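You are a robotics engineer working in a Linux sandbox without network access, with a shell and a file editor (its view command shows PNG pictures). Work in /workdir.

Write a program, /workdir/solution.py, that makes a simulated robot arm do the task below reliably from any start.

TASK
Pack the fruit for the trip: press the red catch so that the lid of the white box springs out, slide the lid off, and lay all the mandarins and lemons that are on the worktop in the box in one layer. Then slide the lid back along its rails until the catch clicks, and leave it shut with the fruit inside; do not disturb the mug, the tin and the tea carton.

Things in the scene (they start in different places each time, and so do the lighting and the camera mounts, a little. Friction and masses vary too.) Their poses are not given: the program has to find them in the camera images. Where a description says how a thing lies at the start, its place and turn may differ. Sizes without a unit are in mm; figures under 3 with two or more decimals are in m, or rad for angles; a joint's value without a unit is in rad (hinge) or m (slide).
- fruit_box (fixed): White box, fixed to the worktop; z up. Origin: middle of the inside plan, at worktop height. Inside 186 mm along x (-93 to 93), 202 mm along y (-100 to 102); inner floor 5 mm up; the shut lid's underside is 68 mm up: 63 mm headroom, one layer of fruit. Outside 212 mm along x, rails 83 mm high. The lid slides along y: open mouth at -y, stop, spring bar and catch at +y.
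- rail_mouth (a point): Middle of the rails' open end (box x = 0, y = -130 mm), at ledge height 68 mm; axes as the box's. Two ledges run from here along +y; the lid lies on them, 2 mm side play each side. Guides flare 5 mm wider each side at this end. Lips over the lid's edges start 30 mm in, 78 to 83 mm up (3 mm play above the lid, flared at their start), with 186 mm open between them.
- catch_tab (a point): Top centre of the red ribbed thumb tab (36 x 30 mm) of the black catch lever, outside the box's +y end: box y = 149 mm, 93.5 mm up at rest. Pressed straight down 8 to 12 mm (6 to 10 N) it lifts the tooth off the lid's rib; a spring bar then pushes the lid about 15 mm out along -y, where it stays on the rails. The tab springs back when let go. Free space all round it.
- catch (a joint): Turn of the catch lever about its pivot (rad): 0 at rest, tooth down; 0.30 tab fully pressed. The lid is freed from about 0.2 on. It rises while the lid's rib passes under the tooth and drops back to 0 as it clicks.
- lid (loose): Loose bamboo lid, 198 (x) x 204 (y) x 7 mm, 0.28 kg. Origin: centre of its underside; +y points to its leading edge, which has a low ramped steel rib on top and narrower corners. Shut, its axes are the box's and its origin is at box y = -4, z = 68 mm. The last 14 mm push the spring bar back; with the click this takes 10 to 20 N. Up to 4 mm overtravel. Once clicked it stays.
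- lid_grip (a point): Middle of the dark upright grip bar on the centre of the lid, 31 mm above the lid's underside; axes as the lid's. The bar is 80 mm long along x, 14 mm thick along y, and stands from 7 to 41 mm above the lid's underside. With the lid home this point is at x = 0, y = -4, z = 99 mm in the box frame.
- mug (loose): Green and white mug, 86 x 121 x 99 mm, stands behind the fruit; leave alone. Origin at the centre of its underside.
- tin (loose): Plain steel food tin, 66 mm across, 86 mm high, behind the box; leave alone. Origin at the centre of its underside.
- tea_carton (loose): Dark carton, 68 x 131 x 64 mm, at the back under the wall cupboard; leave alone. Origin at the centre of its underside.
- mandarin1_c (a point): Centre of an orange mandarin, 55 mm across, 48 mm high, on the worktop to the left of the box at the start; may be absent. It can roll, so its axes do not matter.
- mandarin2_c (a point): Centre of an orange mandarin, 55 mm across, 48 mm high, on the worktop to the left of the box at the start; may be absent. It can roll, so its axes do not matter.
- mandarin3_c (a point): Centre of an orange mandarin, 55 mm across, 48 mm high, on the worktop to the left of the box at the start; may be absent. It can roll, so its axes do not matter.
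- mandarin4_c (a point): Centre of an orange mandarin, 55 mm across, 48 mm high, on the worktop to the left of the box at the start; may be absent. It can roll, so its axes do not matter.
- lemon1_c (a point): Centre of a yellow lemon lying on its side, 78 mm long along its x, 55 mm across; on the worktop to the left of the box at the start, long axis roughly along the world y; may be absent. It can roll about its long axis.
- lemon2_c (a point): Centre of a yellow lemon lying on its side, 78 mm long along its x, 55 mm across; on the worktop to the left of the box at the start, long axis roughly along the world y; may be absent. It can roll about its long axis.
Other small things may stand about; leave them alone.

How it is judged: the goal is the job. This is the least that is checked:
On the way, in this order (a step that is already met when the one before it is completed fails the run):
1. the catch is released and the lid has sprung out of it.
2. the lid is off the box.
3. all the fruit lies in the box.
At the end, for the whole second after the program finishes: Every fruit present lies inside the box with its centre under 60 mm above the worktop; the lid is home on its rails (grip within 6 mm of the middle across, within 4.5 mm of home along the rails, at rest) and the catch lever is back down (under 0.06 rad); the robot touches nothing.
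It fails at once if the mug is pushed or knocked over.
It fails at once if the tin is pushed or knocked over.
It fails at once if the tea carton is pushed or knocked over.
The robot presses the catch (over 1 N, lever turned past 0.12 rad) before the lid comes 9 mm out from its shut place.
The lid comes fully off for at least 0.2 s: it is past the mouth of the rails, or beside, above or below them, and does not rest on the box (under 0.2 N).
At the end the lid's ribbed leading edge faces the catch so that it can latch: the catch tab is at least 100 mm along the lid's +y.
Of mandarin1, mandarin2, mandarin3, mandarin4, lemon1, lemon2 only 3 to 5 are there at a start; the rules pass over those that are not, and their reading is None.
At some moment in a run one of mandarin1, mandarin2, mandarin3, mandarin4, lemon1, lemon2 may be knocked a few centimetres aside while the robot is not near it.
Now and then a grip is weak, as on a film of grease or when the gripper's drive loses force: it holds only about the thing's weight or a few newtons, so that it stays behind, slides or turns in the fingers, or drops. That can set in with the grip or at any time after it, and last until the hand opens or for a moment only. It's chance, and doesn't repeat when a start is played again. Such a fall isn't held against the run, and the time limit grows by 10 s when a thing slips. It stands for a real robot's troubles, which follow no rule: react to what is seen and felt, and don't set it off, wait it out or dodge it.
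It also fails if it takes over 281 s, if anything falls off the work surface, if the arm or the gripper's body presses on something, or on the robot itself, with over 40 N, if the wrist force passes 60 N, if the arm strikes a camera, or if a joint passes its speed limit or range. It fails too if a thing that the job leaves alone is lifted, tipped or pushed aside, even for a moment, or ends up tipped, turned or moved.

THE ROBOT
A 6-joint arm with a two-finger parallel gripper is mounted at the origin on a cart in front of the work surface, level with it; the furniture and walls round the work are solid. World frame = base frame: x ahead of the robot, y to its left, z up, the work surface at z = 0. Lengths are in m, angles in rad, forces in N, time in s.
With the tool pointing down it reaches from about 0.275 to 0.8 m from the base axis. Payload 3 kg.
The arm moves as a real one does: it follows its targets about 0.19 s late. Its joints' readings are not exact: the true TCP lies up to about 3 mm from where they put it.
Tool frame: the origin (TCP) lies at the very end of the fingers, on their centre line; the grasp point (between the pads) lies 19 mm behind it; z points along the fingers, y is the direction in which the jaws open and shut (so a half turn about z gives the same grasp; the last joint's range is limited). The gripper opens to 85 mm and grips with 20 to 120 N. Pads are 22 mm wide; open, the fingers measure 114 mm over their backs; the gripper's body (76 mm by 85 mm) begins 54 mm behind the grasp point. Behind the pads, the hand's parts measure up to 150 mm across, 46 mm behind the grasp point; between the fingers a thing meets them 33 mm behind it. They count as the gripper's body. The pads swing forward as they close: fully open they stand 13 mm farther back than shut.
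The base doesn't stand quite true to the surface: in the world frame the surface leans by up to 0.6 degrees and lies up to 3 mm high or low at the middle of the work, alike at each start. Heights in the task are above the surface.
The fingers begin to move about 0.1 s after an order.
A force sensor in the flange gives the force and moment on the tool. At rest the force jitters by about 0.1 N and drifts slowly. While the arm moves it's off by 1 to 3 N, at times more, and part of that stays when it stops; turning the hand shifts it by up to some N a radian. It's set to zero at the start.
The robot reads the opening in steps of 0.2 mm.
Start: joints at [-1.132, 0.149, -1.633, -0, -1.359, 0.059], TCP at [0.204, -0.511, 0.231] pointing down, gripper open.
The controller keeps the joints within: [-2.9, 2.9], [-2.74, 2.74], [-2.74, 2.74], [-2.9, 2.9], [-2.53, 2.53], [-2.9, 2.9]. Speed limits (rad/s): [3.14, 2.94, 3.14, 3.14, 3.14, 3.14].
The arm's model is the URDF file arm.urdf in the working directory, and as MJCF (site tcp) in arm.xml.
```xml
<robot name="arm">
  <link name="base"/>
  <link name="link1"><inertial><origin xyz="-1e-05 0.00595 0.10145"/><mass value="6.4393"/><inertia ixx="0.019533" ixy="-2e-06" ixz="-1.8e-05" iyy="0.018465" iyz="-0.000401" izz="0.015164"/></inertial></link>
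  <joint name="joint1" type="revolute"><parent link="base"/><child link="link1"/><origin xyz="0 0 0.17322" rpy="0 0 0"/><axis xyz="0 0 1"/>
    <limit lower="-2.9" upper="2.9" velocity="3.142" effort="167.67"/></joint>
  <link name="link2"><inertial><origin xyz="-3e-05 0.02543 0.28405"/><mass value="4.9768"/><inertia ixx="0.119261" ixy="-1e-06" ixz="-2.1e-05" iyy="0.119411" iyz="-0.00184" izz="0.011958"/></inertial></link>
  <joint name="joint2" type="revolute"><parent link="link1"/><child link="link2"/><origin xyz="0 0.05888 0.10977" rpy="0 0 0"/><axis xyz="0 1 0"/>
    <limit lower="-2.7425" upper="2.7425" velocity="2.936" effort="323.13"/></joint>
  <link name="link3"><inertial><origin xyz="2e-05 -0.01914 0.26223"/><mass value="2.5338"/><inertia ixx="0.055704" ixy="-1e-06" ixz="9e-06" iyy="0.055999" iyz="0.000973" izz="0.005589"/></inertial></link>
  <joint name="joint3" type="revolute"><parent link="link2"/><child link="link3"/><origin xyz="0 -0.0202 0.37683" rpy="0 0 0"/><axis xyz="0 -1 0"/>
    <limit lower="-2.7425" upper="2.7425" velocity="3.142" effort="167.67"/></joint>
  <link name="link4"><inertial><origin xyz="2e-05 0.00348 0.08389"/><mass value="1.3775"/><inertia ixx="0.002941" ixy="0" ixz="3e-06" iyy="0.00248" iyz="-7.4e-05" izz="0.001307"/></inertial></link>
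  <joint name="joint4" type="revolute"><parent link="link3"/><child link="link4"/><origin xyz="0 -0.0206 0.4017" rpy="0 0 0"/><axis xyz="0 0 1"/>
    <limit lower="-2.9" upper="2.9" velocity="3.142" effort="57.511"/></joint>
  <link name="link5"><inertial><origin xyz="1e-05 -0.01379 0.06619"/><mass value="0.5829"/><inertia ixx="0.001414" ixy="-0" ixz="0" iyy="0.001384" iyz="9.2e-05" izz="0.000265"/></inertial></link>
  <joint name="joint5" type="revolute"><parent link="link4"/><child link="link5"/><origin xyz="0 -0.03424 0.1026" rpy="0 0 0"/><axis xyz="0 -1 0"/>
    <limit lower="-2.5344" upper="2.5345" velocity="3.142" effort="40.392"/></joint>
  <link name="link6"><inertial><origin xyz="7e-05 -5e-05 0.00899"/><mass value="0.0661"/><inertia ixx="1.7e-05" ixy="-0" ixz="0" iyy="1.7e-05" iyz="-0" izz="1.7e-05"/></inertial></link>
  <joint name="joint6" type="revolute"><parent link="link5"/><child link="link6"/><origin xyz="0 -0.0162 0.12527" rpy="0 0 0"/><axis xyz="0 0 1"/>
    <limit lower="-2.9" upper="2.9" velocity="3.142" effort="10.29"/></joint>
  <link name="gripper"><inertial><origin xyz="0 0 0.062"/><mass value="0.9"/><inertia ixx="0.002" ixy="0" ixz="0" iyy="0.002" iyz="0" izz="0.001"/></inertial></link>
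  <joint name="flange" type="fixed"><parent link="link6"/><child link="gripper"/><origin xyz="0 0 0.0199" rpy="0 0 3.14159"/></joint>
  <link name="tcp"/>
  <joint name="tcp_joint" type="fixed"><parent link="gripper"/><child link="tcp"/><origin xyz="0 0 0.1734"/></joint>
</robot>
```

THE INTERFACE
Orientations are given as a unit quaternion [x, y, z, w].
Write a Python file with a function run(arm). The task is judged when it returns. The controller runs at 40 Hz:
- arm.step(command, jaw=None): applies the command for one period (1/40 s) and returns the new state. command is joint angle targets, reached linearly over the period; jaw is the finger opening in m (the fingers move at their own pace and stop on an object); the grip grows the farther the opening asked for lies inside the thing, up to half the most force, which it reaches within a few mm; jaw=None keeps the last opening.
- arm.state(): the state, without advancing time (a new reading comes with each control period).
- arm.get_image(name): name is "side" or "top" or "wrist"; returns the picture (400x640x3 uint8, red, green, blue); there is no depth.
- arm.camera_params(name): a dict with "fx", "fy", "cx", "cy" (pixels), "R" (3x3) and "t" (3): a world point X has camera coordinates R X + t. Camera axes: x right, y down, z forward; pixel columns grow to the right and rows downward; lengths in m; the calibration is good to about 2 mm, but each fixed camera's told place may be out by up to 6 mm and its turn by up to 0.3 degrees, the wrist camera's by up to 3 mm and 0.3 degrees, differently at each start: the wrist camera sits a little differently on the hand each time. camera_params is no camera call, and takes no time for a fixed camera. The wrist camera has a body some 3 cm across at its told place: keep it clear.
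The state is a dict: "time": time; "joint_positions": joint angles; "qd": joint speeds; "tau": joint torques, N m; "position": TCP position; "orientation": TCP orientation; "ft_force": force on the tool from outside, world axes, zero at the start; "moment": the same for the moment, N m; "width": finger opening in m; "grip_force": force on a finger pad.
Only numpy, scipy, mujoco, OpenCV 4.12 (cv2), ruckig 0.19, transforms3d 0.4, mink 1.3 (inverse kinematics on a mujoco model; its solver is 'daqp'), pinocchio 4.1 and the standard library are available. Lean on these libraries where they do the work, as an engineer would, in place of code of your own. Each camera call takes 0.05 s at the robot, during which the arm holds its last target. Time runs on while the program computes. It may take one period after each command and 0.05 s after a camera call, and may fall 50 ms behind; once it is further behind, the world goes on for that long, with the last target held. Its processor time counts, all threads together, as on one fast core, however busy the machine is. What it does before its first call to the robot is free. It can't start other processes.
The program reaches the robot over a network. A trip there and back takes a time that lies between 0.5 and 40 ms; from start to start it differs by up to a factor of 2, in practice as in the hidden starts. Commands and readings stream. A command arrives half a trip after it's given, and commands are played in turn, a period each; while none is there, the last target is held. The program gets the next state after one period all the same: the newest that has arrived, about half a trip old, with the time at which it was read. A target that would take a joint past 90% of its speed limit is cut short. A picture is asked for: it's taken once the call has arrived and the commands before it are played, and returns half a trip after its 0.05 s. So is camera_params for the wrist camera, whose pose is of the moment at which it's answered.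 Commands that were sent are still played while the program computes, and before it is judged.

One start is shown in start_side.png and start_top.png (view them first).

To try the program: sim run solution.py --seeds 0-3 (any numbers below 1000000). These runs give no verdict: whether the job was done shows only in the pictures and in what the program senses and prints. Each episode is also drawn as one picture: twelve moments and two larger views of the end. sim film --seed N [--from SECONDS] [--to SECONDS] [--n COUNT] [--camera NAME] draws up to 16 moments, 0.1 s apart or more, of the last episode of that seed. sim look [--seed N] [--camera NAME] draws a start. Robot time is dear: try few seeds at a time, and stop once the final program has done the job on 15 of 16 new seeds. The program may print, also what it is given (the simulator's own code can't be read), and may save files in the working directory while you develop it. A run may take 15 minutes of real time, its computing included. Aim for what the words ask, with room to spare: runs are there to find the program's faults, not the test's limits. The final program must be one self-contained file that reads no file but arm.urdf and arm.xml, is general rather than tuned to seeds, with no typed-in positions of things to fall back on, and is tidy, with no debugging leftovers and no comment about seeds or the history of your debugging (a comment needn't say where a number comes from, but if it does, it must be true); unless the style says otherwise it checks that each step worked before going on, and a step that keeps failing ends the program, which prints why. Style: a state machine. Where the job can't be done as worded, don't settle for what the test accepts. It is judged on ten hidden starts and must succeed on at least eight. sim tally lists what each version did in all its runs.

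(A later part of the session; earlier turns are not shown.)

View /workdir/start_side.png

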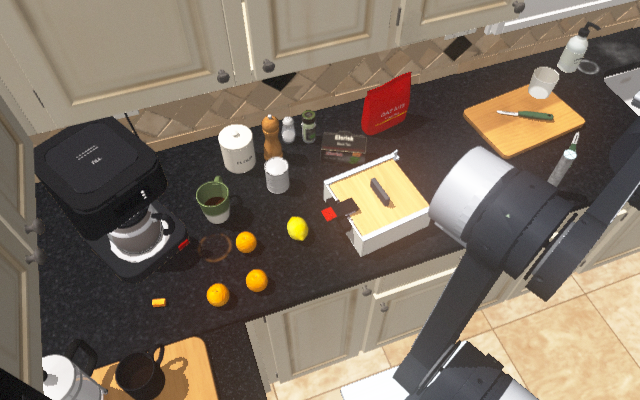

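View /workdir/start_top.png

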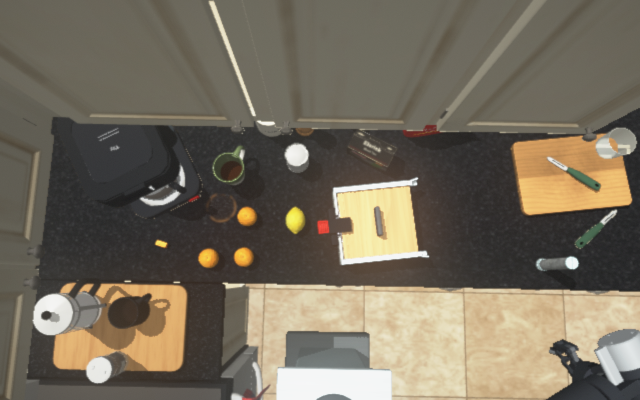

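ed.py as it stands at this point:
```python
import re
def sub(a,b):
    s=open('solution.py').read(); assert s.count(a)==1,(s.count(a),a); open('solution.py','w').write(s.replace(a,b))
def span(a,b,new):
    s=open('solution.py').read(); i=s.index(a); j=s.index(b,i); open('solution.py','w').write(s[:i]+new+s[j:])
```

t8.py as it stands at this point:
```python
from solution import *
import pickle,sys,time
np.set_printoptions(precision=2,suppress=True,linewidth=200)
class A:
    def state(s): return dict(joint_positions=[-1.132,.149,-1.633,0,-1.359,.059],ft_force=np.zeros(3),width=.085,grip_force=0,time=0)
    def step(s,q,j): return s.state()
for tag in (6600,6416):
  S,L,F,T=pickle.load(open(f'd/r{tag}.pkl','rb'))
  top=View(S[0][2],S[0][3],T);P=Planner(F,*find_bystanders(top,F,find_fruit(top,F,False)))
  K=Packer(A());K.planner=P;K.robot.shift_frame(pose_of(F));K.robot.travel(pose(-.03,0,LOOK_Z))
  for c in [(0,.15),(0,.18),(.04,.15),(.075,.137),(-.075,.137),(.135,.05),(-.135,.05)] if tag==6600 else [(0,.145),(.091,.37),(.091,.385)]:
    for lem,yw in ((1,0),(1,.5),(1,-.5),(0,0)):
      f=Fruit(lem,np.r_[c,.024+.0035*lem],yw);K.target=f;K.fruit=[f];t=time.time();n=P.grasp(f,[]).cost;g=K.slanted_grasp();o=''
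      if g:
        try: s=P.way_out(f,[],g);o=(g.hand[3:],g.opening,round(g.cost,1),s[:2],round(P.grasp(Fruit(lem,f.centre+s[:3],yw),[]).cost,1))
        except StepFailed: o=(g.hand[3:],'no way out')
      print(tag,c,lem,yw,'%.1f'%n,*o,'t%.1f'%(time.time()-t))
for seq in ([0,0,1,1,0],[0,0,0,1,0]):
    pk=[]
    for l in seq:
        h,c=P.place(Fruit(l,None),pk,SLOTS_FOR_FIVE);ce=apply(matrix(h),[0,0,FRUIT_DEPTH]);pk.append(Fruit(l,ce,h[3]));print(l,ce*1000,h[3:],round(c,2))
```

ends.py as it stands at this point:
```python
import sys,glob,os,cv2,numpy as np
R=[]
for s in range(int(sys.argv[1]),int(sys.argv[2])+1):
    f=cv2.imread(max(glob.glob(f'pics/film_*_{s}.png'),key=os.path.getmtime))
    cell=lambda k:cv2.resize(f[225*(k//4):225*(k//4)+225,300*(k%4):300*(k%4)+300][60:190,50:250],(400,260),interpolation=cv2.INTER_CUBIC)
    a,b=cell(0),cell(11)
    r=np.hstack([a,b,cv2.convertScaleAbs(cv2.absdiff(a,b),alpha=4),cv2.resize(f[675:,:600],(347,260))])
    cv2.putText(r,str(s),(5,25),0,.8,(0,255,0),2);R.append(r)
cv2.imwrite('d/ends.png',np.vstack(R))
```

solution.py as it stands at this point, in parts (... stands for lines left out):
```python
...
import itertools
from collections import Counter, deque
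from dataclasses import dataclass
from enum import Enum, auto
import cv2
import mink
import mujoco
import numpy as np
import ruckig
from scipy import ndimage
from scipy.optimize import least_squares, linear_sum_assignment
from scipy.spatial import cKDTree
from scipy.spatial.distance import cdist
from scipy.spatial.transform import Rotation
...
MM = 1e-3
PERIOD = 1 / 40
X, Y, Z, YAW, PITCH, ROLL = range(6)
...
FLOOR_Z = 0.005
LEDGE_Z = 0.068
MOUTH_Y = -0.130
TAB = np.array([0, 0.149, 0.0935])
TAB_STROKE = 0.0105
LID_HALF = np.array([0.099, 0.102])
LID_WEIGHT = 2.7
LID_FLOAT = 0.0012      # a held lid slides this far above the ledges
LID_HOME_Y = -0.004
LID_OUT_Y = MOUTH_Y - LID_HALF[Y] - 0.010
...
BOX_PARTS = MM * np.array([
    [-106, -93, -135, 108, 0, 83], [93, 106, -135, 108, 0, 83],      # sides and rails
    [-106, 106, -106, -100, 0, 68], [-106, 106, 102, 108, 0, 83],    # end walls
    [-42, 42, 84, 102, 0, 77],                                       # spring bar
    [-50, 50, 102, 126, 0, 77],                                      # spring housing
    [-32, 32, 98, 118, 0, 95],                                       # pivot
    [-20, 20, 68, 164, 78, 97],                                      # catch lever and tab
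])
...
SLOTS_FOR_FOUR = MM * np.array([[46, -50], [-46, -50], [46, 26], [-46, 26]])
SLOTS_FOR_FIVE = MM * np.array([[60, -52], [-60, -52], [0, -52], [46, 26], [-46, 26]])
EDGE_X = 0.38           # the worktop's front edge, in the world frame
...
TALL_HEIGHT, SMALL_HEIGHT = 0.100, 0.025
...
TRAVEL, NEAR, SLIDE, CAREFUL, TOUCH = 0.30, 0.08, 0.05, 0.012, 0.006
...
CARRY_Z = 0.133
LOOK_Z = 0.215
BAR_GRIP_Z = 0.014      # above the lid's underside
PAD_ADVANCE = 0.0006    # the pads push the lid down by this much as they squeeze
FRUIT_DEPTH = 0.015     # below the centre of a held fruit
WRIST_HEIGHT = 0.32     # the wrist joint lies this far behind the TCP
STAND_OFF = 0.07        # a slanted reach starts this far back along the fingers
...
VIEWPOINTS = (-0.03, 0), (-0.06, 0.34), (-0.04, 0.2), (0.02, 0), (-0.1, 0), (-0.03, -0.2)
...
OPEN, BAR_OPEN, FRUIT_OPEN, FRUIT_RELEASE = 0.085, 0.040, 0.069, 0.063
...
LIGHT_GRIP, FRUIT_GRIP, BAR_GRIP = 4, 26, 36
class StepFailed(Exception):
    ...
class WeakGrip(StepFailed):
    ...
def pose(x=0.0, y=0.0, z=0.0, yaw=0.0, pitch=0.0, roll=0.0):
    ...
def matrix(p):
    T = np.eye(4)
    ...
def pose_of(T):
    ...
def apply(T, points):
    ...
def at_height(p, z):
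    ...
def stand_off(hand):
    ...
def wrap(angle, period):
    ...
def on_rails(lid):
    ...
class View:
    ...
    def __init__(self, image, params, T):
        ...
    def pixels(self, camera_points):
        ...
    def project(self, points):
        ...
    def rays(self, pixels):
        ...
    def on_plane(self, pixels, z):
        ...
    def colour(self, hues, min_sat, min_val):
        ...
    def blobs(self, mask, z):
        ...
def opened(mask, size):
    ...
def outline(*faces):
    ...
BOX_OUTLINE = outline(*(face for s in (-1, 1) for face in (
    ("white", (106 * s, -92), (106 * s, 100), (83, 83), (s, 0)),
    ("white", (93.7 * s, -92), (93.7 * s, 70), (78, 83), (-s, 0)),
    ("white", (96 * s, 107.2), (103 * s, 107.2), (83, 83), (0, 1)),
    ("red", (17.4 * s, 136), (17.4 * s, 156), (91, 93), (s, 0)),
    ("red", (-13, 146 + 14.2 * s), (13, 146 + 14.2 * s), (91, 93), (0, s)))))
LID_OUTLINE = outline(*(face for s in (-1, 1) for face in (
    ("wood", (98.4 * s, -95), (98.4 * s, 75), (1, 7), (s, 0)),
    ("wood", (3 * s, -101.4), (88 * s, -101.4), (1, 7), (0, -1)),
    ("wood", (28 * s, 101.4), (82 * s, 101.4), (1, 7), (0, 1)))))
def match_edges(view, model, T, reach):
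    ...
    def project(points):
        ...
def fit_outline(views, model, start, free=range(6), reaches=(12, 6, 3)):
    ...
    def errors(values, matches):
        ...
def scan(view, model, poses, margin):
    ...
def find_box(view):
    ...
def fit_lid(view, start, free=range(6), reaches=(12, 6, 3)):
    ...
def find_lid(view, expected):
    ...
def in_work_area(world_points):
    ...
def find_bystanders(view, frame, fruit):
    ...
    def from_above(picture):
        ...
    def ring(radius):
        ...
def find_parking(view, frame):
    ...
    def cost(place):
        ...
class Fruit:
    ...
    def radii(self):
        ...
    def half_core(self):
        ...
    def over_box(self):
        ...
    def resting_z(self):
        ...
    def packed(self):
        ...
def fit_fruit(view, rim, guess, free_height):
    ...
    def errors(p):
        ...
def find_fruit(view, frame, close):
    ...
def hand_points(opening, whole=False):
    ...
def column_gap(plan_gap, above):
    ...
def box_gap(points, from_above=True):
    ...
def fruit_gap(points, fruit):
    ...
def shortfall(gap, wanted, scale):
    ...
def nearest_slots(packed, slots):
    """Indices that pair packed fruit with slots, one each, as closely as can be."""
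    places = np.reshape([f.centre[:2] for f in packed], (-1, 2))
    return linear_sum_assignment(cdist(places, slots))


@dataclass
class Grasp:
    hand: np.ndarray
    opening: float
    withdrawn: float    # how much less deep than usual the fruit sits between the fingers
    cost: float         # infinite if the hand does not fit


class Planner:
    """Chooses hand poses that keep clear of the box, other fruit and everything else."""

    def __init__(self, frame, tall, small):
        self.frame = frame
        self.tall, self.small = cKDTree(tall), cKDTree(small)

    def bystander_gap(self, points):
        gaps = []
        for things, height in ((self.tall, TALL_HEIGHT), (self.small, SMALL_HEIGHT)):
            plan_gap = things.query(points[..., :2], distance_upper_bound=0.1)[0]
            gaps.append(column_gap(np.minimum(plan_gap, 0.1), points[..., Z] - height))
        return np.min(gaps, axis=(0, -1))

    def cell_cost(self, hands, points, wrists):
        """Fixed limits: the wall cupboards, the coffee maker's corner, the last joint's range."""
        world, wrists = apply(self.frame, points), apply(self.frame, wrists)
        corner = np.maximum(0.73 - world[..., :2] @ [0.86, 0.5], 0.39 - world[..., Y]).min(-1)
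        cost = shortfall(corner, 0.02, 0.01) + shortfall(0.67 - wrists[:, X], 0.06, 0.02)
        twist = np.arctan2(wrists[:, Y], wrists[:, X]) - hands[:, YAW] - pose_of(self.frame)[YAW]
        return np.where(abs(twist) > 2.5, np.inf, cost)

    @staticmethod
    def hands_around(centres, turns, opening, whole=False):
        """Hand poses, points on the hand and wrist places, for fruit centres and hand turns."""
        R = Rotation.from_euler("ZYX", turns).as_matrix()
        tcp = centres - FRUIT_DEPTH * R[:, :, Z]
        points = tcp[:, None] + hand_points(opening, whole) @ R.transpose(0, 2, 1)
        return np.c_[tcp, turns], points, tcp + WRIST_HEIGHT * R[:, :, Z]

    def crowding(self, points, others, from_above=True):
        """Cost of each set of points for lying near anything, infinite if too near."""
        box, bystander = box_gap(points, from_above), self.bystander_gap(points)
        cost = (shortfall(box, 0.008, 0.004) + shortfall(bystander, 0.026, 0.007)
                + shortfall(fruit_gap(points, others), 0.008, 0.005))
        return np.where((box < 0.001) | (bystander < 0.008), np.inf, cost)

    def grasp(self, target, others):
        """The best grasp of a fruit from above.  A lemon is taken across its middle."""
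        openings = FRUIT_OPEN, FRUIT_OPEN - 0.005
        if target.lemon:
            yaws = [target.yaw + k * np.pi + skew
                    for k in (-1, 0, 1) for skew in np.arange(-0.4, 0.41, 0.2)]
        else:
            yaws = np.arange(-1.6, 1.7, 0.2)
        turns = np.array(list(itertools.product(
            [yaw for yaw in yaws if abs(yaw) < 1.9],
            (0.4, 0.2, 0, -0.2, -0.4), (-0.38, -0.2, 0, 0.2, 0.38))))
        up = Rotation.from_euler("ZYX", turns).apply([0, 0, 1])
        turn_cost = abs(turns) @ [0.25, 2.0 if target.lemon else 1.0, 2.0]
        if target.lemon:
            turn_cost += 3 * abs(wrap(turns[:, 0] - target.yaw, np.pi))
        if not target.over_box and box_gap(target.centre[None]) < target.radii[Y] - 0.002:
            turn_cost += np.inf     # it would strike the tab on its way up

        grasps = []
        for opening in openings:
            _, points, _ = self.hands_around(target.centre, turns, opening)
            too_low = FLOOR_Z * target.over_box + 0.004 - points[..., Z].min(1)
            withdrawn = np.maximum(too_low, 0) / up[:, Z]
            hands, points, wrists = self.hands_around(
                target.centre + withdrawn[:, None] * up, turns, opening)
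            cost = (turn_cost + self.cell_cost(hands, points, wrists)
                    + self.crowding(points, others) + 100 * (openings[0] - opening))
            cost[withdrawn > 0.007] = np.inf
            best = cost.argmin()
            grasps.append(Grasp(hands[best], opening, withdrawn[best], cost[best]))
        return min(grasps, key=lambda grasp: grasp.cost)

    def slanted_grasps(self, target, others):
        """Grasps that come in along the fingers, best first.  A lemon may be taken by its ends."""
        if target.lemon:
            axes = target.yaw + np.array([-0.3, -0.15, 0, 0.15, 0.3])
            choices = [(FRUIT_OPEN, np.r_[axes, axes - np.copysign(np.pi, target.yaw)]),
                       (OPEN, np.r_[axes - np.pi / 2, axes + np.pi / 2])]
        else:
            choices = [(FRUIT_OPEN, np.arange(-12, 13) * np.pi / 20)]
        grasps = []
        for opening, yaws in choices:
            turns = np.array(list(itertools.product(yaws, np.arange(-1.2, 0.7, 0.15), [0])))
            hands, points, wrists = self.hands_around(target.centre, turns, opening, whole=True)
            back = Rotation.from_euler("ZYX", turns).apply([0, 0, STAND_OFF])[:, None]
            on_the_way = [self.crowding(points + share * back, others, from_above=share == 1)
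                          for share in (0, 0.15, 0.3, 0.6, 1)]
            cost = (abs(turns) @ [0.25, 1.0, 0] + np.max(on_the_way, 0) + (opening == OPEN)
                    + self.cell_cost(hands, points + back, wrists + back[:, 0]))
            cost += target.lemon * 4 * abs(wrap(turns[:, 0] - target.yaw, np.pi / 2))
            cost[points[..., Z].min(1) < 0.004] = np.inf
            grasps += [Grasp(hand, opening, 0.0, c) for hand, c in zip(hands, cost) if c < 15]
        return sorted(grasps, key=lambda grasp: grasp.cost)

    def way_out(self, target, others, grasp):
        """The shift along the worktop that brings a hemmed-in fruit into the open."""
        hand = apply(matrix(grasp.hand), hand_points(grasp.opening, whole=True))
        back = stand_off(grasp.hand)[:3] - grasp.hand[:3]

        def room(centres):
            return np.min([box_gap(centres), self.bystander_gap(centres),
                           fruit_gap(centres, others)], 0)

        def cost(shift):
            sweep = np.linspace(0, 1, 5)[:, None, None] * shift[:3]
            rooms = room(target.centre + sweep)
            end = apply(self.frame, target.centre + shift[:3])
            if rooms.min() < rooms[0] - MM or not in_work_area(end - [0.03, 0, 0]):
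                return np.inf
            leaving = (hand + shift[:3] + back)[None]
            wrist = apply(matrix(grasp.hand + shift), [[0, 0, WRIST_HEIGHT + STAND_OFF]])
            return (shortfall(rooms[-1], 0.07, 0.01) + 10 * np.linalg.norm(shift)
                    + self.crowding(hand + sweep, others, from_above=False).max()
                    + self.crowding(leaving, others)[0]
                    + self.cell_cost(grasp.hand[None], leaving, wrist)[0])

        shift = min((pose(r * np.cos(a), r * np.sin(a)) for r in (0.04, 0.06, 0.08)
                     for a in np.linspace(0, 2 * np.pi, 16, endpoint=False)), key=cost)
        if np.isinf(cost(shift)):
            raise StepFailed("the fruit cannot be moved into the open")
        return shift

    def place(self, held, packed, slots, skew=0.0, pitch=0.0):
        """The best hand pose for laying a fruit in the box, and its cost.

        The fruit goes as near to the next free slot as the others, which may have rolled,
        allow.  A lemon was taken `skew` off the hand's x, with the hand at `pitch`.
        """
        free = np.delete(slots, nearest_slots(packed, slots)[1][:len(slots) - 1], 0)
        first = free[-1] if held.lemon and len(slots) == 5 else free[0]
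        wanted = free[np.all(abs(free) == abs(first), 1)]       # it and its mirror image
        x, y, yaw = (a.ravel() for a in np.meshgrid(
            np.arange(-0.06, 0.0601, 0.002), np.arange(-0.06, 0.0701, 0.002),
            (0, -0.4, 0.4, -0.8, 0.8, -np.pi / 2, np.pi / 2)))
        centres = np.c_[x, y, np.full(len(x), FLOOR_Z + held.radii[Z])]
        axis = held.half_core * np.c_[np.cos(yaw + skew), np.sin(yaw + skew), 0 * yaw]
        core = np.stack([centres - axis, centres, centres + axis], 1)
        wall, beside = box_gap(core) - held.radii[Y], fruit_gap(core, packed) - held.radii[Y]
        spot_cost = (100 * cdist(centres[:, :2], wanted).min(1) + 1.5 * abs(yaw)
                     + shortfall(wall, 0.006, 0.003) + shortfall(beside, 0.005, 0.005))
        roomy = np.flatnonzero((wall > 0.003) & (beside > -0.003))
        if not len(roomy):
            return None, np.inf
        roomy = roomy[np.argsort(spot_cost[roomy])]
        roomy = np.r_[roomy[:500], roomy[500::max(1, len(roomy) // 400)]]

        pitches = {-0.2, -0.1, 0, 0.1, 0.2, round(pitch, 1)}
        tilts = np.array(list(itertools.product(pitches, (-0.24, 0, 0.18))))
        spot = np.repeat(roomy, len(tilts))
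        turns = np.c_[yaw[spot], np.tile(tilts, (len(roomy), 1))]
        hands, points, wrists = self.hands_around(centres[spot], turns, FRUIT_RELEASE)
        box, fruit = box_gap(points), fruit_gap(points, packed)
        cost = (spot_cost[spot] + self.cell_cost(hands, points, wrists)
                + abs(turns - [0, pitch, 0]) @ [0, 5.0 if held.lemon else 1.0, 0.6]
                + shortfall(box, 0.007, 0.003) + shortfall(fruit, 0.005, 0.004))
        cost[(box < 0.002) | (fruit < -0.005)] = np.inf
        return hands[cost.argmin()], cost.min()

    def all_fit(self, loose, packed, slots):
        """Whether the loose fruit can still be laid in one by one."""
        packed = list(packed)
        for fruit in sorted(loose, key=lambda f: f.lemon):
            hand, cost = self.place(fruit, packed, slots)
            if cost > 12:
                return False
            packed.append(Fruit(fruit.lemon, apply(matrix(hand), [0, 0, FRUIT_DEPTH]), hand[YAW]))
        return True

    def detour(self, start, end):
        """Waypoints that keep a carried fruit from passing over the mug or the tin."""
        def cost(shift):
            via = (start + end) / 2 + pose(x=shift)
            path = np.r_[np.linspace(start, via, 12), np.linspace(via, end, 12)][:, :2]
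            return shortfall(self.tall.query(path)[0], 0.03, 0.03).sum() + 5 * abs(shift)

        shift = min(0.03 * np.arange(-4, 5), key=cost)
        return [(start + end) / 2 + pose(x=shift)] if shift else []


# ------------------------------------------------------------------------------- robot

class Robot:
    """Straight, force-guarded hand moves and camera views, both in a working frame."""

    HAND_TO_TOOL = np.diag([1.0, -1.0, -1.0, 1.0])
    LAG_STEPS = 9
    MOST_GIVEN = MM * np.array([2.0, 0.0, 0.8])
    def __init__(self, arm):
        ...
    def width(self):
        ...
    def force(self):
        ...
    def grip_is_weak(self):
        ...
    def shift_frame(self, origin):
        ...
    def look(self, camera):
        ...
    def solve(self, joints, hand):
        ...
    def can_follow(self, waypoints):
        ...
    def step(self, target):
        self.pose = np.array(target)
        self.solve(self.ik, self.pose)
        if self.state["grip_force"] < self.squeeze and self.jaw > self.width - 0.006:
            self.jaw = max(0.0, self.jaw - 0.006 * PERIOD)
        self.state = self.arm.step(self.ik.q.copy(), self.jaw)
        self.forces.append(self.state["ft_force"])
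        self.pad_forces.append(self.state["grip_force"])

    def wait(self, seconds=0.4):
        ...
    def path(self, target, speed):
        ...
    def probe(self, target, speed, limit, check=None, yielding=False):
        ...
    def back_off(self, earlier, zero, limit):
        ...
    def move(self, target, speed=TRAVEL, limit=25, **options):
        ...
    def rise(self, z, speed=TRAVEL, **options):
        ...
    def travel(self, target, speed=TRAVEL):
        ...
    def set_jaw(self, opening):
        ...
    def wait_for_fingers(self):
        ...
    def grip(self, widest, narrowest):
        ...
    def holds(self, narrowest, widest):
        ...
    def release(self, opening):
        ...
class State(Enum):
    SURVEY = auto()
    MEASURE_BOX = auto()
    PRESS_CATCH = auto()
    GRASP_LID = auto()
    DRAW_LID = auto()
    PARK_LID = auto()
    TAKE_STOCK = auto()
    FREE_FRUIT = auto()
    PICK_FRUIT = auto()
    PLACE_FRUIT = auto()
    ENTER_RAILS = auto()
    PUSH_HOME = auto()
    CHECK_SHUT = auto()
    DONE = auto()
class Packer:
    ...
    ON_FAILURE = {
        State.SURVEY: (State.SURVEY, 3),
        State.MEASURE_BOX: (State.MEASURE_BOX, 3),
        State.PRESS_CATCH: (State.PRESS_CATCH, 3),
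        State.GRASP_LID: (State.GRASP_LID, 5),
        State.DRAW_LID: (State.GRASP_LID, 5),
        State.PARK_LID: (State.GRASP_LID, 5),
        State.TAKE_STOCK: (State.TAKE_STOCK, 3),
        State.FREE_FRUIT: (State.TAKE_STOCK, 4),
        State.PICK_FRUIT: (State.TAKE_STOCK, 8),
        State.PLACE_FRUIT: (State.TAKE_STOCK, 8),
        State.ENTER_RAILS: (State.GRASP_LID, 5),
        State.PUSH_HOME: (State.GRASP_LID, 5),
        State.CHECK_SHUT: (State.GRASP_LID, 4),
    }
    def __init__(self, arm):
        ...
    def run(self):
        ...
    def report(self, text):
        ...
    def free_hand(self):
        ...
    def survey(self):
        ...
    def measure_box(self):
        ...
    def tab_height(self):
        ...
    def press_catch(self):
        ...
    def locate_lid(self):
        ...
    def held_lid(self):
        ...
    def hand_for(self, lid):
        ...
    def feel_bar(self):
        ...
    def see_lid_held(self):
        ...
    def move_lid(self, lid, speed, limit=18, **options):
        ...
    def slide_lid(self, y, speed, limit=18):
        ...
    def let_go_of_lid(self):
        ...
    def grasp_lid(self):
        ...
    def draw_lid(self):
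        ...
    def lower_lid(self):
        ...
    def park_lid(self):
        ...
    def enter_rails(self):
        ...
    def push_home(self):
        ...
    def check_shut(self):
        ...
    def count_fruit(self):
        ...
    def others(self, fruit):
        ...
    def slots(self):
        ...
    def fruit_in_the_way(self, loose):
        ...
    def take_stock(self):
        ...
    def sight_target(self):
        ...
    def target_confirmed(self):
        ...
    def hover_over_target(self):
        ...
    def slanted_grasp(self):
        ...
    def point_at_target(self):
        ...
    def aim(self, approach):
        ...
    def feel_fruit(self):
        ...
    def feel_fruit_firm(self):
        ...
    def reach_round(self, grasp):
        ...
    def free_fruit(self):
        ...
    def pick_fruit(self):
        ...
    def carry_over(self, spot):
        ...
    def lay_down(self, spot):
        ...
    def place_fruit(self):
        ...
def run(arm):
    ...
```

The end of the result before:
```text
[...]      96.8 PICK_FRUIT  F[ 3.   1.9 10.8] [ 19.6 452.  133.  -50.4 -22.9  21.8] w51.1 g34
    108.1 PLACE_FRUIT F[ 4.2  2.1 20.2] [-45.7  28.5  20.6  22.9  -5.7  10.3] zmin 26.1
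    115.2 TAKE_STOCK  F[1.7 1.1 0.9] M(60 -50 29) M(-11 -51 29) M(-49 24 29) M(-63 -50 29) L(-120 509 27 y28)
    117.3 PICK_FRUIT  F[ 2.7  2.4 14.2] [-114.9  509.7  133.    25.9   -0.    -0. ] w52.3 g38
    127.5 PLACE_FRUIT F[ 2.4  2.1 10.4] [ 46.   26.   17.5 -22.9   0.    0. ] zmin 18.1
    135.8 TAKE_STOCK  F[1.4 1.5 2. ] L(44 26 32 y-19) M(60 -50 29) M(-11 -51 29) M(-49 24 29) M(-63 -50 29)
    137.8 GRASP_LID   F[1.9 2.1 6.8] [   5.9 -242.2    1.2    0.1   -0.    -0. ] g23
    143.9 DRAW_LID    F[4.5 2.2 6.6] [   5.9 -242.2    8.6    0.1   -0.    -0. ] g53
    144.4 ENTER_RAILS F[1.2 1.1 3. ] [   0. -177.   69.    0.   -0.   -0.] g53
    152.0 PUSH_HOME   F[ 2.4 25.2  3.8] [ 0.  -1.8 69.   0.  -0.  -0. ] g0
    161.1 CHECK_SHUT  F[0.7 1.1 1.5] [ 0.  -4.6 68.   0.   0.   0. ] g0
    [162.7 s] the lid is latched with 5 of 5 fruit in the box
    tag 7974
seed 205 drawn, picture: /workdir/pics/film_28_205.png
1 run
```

```bash
cd /workdir; python3 - <<'E'
from ed import *
sub('''        self.pose = np.array(target)
        self.solve(self.ik, self.pose)
''','''        """Order a nearby hand pose, over several periods if a joint would turn too fast."""
        self.pose = np.array(target)
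        before = self.ik.q.copy()
        self.solve(self.ik, self.pose)
        periods = 1 + int(abs(self.ik.q - before).max() / (self.JOINT_SPEED * PERIOD))
        for joints in np.linspace(before, self.ik.q, periods + 1)[1:]:
            self.send(joints)

    def send(self, joints):
''')
sub('self.arm.step(self.ik.q.copy(), self.jaw)','self.arm.step(joints, self.jaw)')
sub('    LAG_STEPS = 9\n','    JOINT_SPEED = 2.0\n    LAG_STEPS = 9\n')
E
python3 t8.py | tail -2; awk 'length>100{print FNR}' solution.py; a=$(sim film --seed 207 --from 82 --to 96 --n 9 --camera side | awk '{print $NF}'); python3 ends.py 205 207; python3 -c "
import cv2,numpy as np
a=cv2.imread('$a');e=cv2.imread('d/ends.png');cv2.imwrite('d/a.png',np.vstack([cv2.resize(a,(e.shape[1],a.shape[0]*e.shape[1]//a.shape[1])),e[:260],e[520:]]))"
```

View /workdir/d/a.png

```text
1 [-46.   26.   32.5] [0.4 0.  0. ] 0.6
0 [44. 28. 29.] [-0.4   0.1   0.18] 1.26
```

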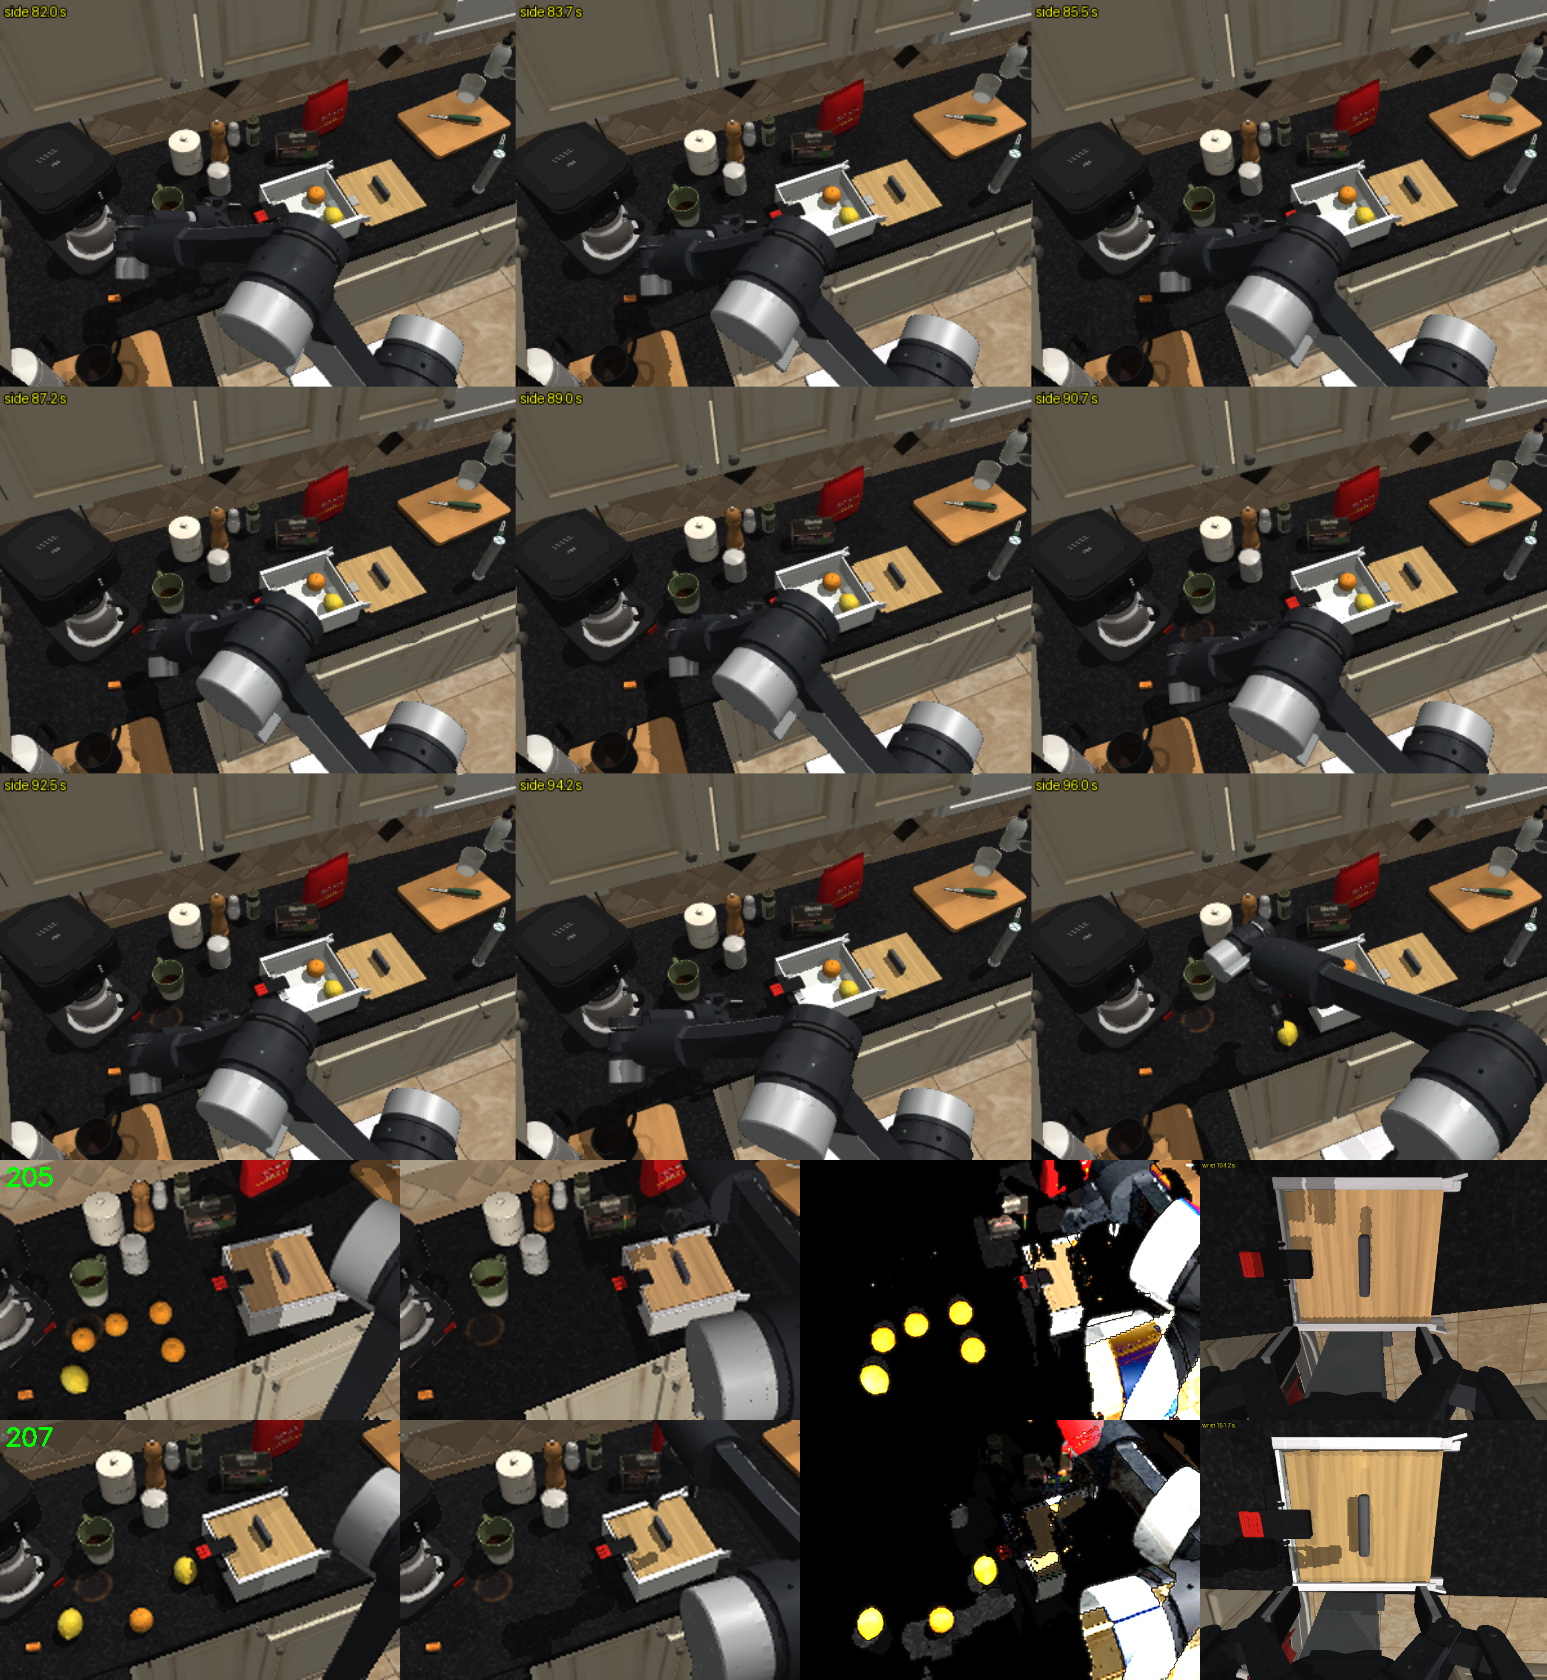

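```bash
cd /workdir; md5sum solution.py; sim run solution.py --seeds 300-307 | tee d/b2.txt | grep -v -e drawn -e printed; python3 ends.py 300 307
```

View /workdir/d/ends.png

```text
0b6c75cd1f226b0bf1d2b9f84be784a0  solution.py
seed 300: ran (145.67 s, 4.8 s of it while the program computed)
  peaks (forces smoothed over 0.04 s; joint_speed as a share of its limit): {'wrist_N': 24.86, 'joint_speed': 0.41}
    [144.2 s] the lid is latched with 4 of 4 fruit in the box
seed 301: ran (168.67 s, 6.81 s of it while the program computed)
  peaks (forces smoothed over 0.04 s; joint_speed as a share of its limit): {'wrist_N': 16.16, 'joint_speed': 0.41}
    [ 82.2 s] PICK_FRUIT failed: the fruit is no longer there
    [113.8 s] PICK_FRUIT failed: the fruit is no longer there
    [122.8 s] PICK_FRUIT failed: the fruit is no longer there
    [131.5 s] PICK_FRUIT failed: the fruit is no longer there
    [140.4 s] PICK_FRUIT failed: the fruit is no longer there
    [149.2 s] PICK_FRUIT failed: the fruit is no longer there
    [158.1 s] PICK_FRUIT failed: the fruit is no longer there
    [166.9 s] PICK_FRUIT failed: the fruit is no longer there
    [167.4 s] giving up: PICK_FRUIT failed 8 times
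seed 302: ran (165.38 s, 5.23 s of it while the program computed)
  peaks (forces smoothed over 0.04 s; joint_speed as a share of its limit): {'wrist_N': 23.01, 'joint_speed': 0.41}
    [164.0 s] the lid is latched with 5 of 5 fruit in the box
seed 303: ran (161.24 s, 4.53 s of it while the program computed)
  peaks (forces smoothed over 0.04 s; joint_speed as a share of its limit): {'wrist_N': 25.62, 'joint_speed': 0.41}
    [159.8 s] the lid is latched with 5 of 5 fruit in the box
seed 304: ran (127.18 s, 3.22 s of it while the program computed)
  peaks (forces smoothed over 0.04 s; joint_speed as a share of its limit): {'wrist_N': 24.41, 'joint_speed': 0.41}
    [125.7 s] the lid is latched with 3 of 3 fruit in the box
seed 305: ran (142.58 s, 3.87 s of it while the program computed)
  peaks (forces smoothed over 0.04 s; joint_speed as a share of its limit): {'wrist_N': 24.06, 'joint_speed': 0.41}
    [141.2 s] the lid is latched with 4 of 4 fruit in the box
seed 306: ran (122.84 s, 2.4 s of it while the program computed)
  peaks (forces smoothed over 0.04 s; joint_speed as a share of its limit): {'wrist_N': 24.52, 'joint_speed': 0.41}
    [121.4 s] the lid is latched with 3 of 3 fruit in the box
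seed 307: ran (145.03 s, 3.99 s of it while the program computed)
  peaks (forces smoothed over 0.04 s; joint_speed as a share of its limit): {'wrist_N': 25.28, 'joint_speed': 0.41}
    [143.6 s] the lid is latched with 4 of 4 fruit in the box
8 run
```

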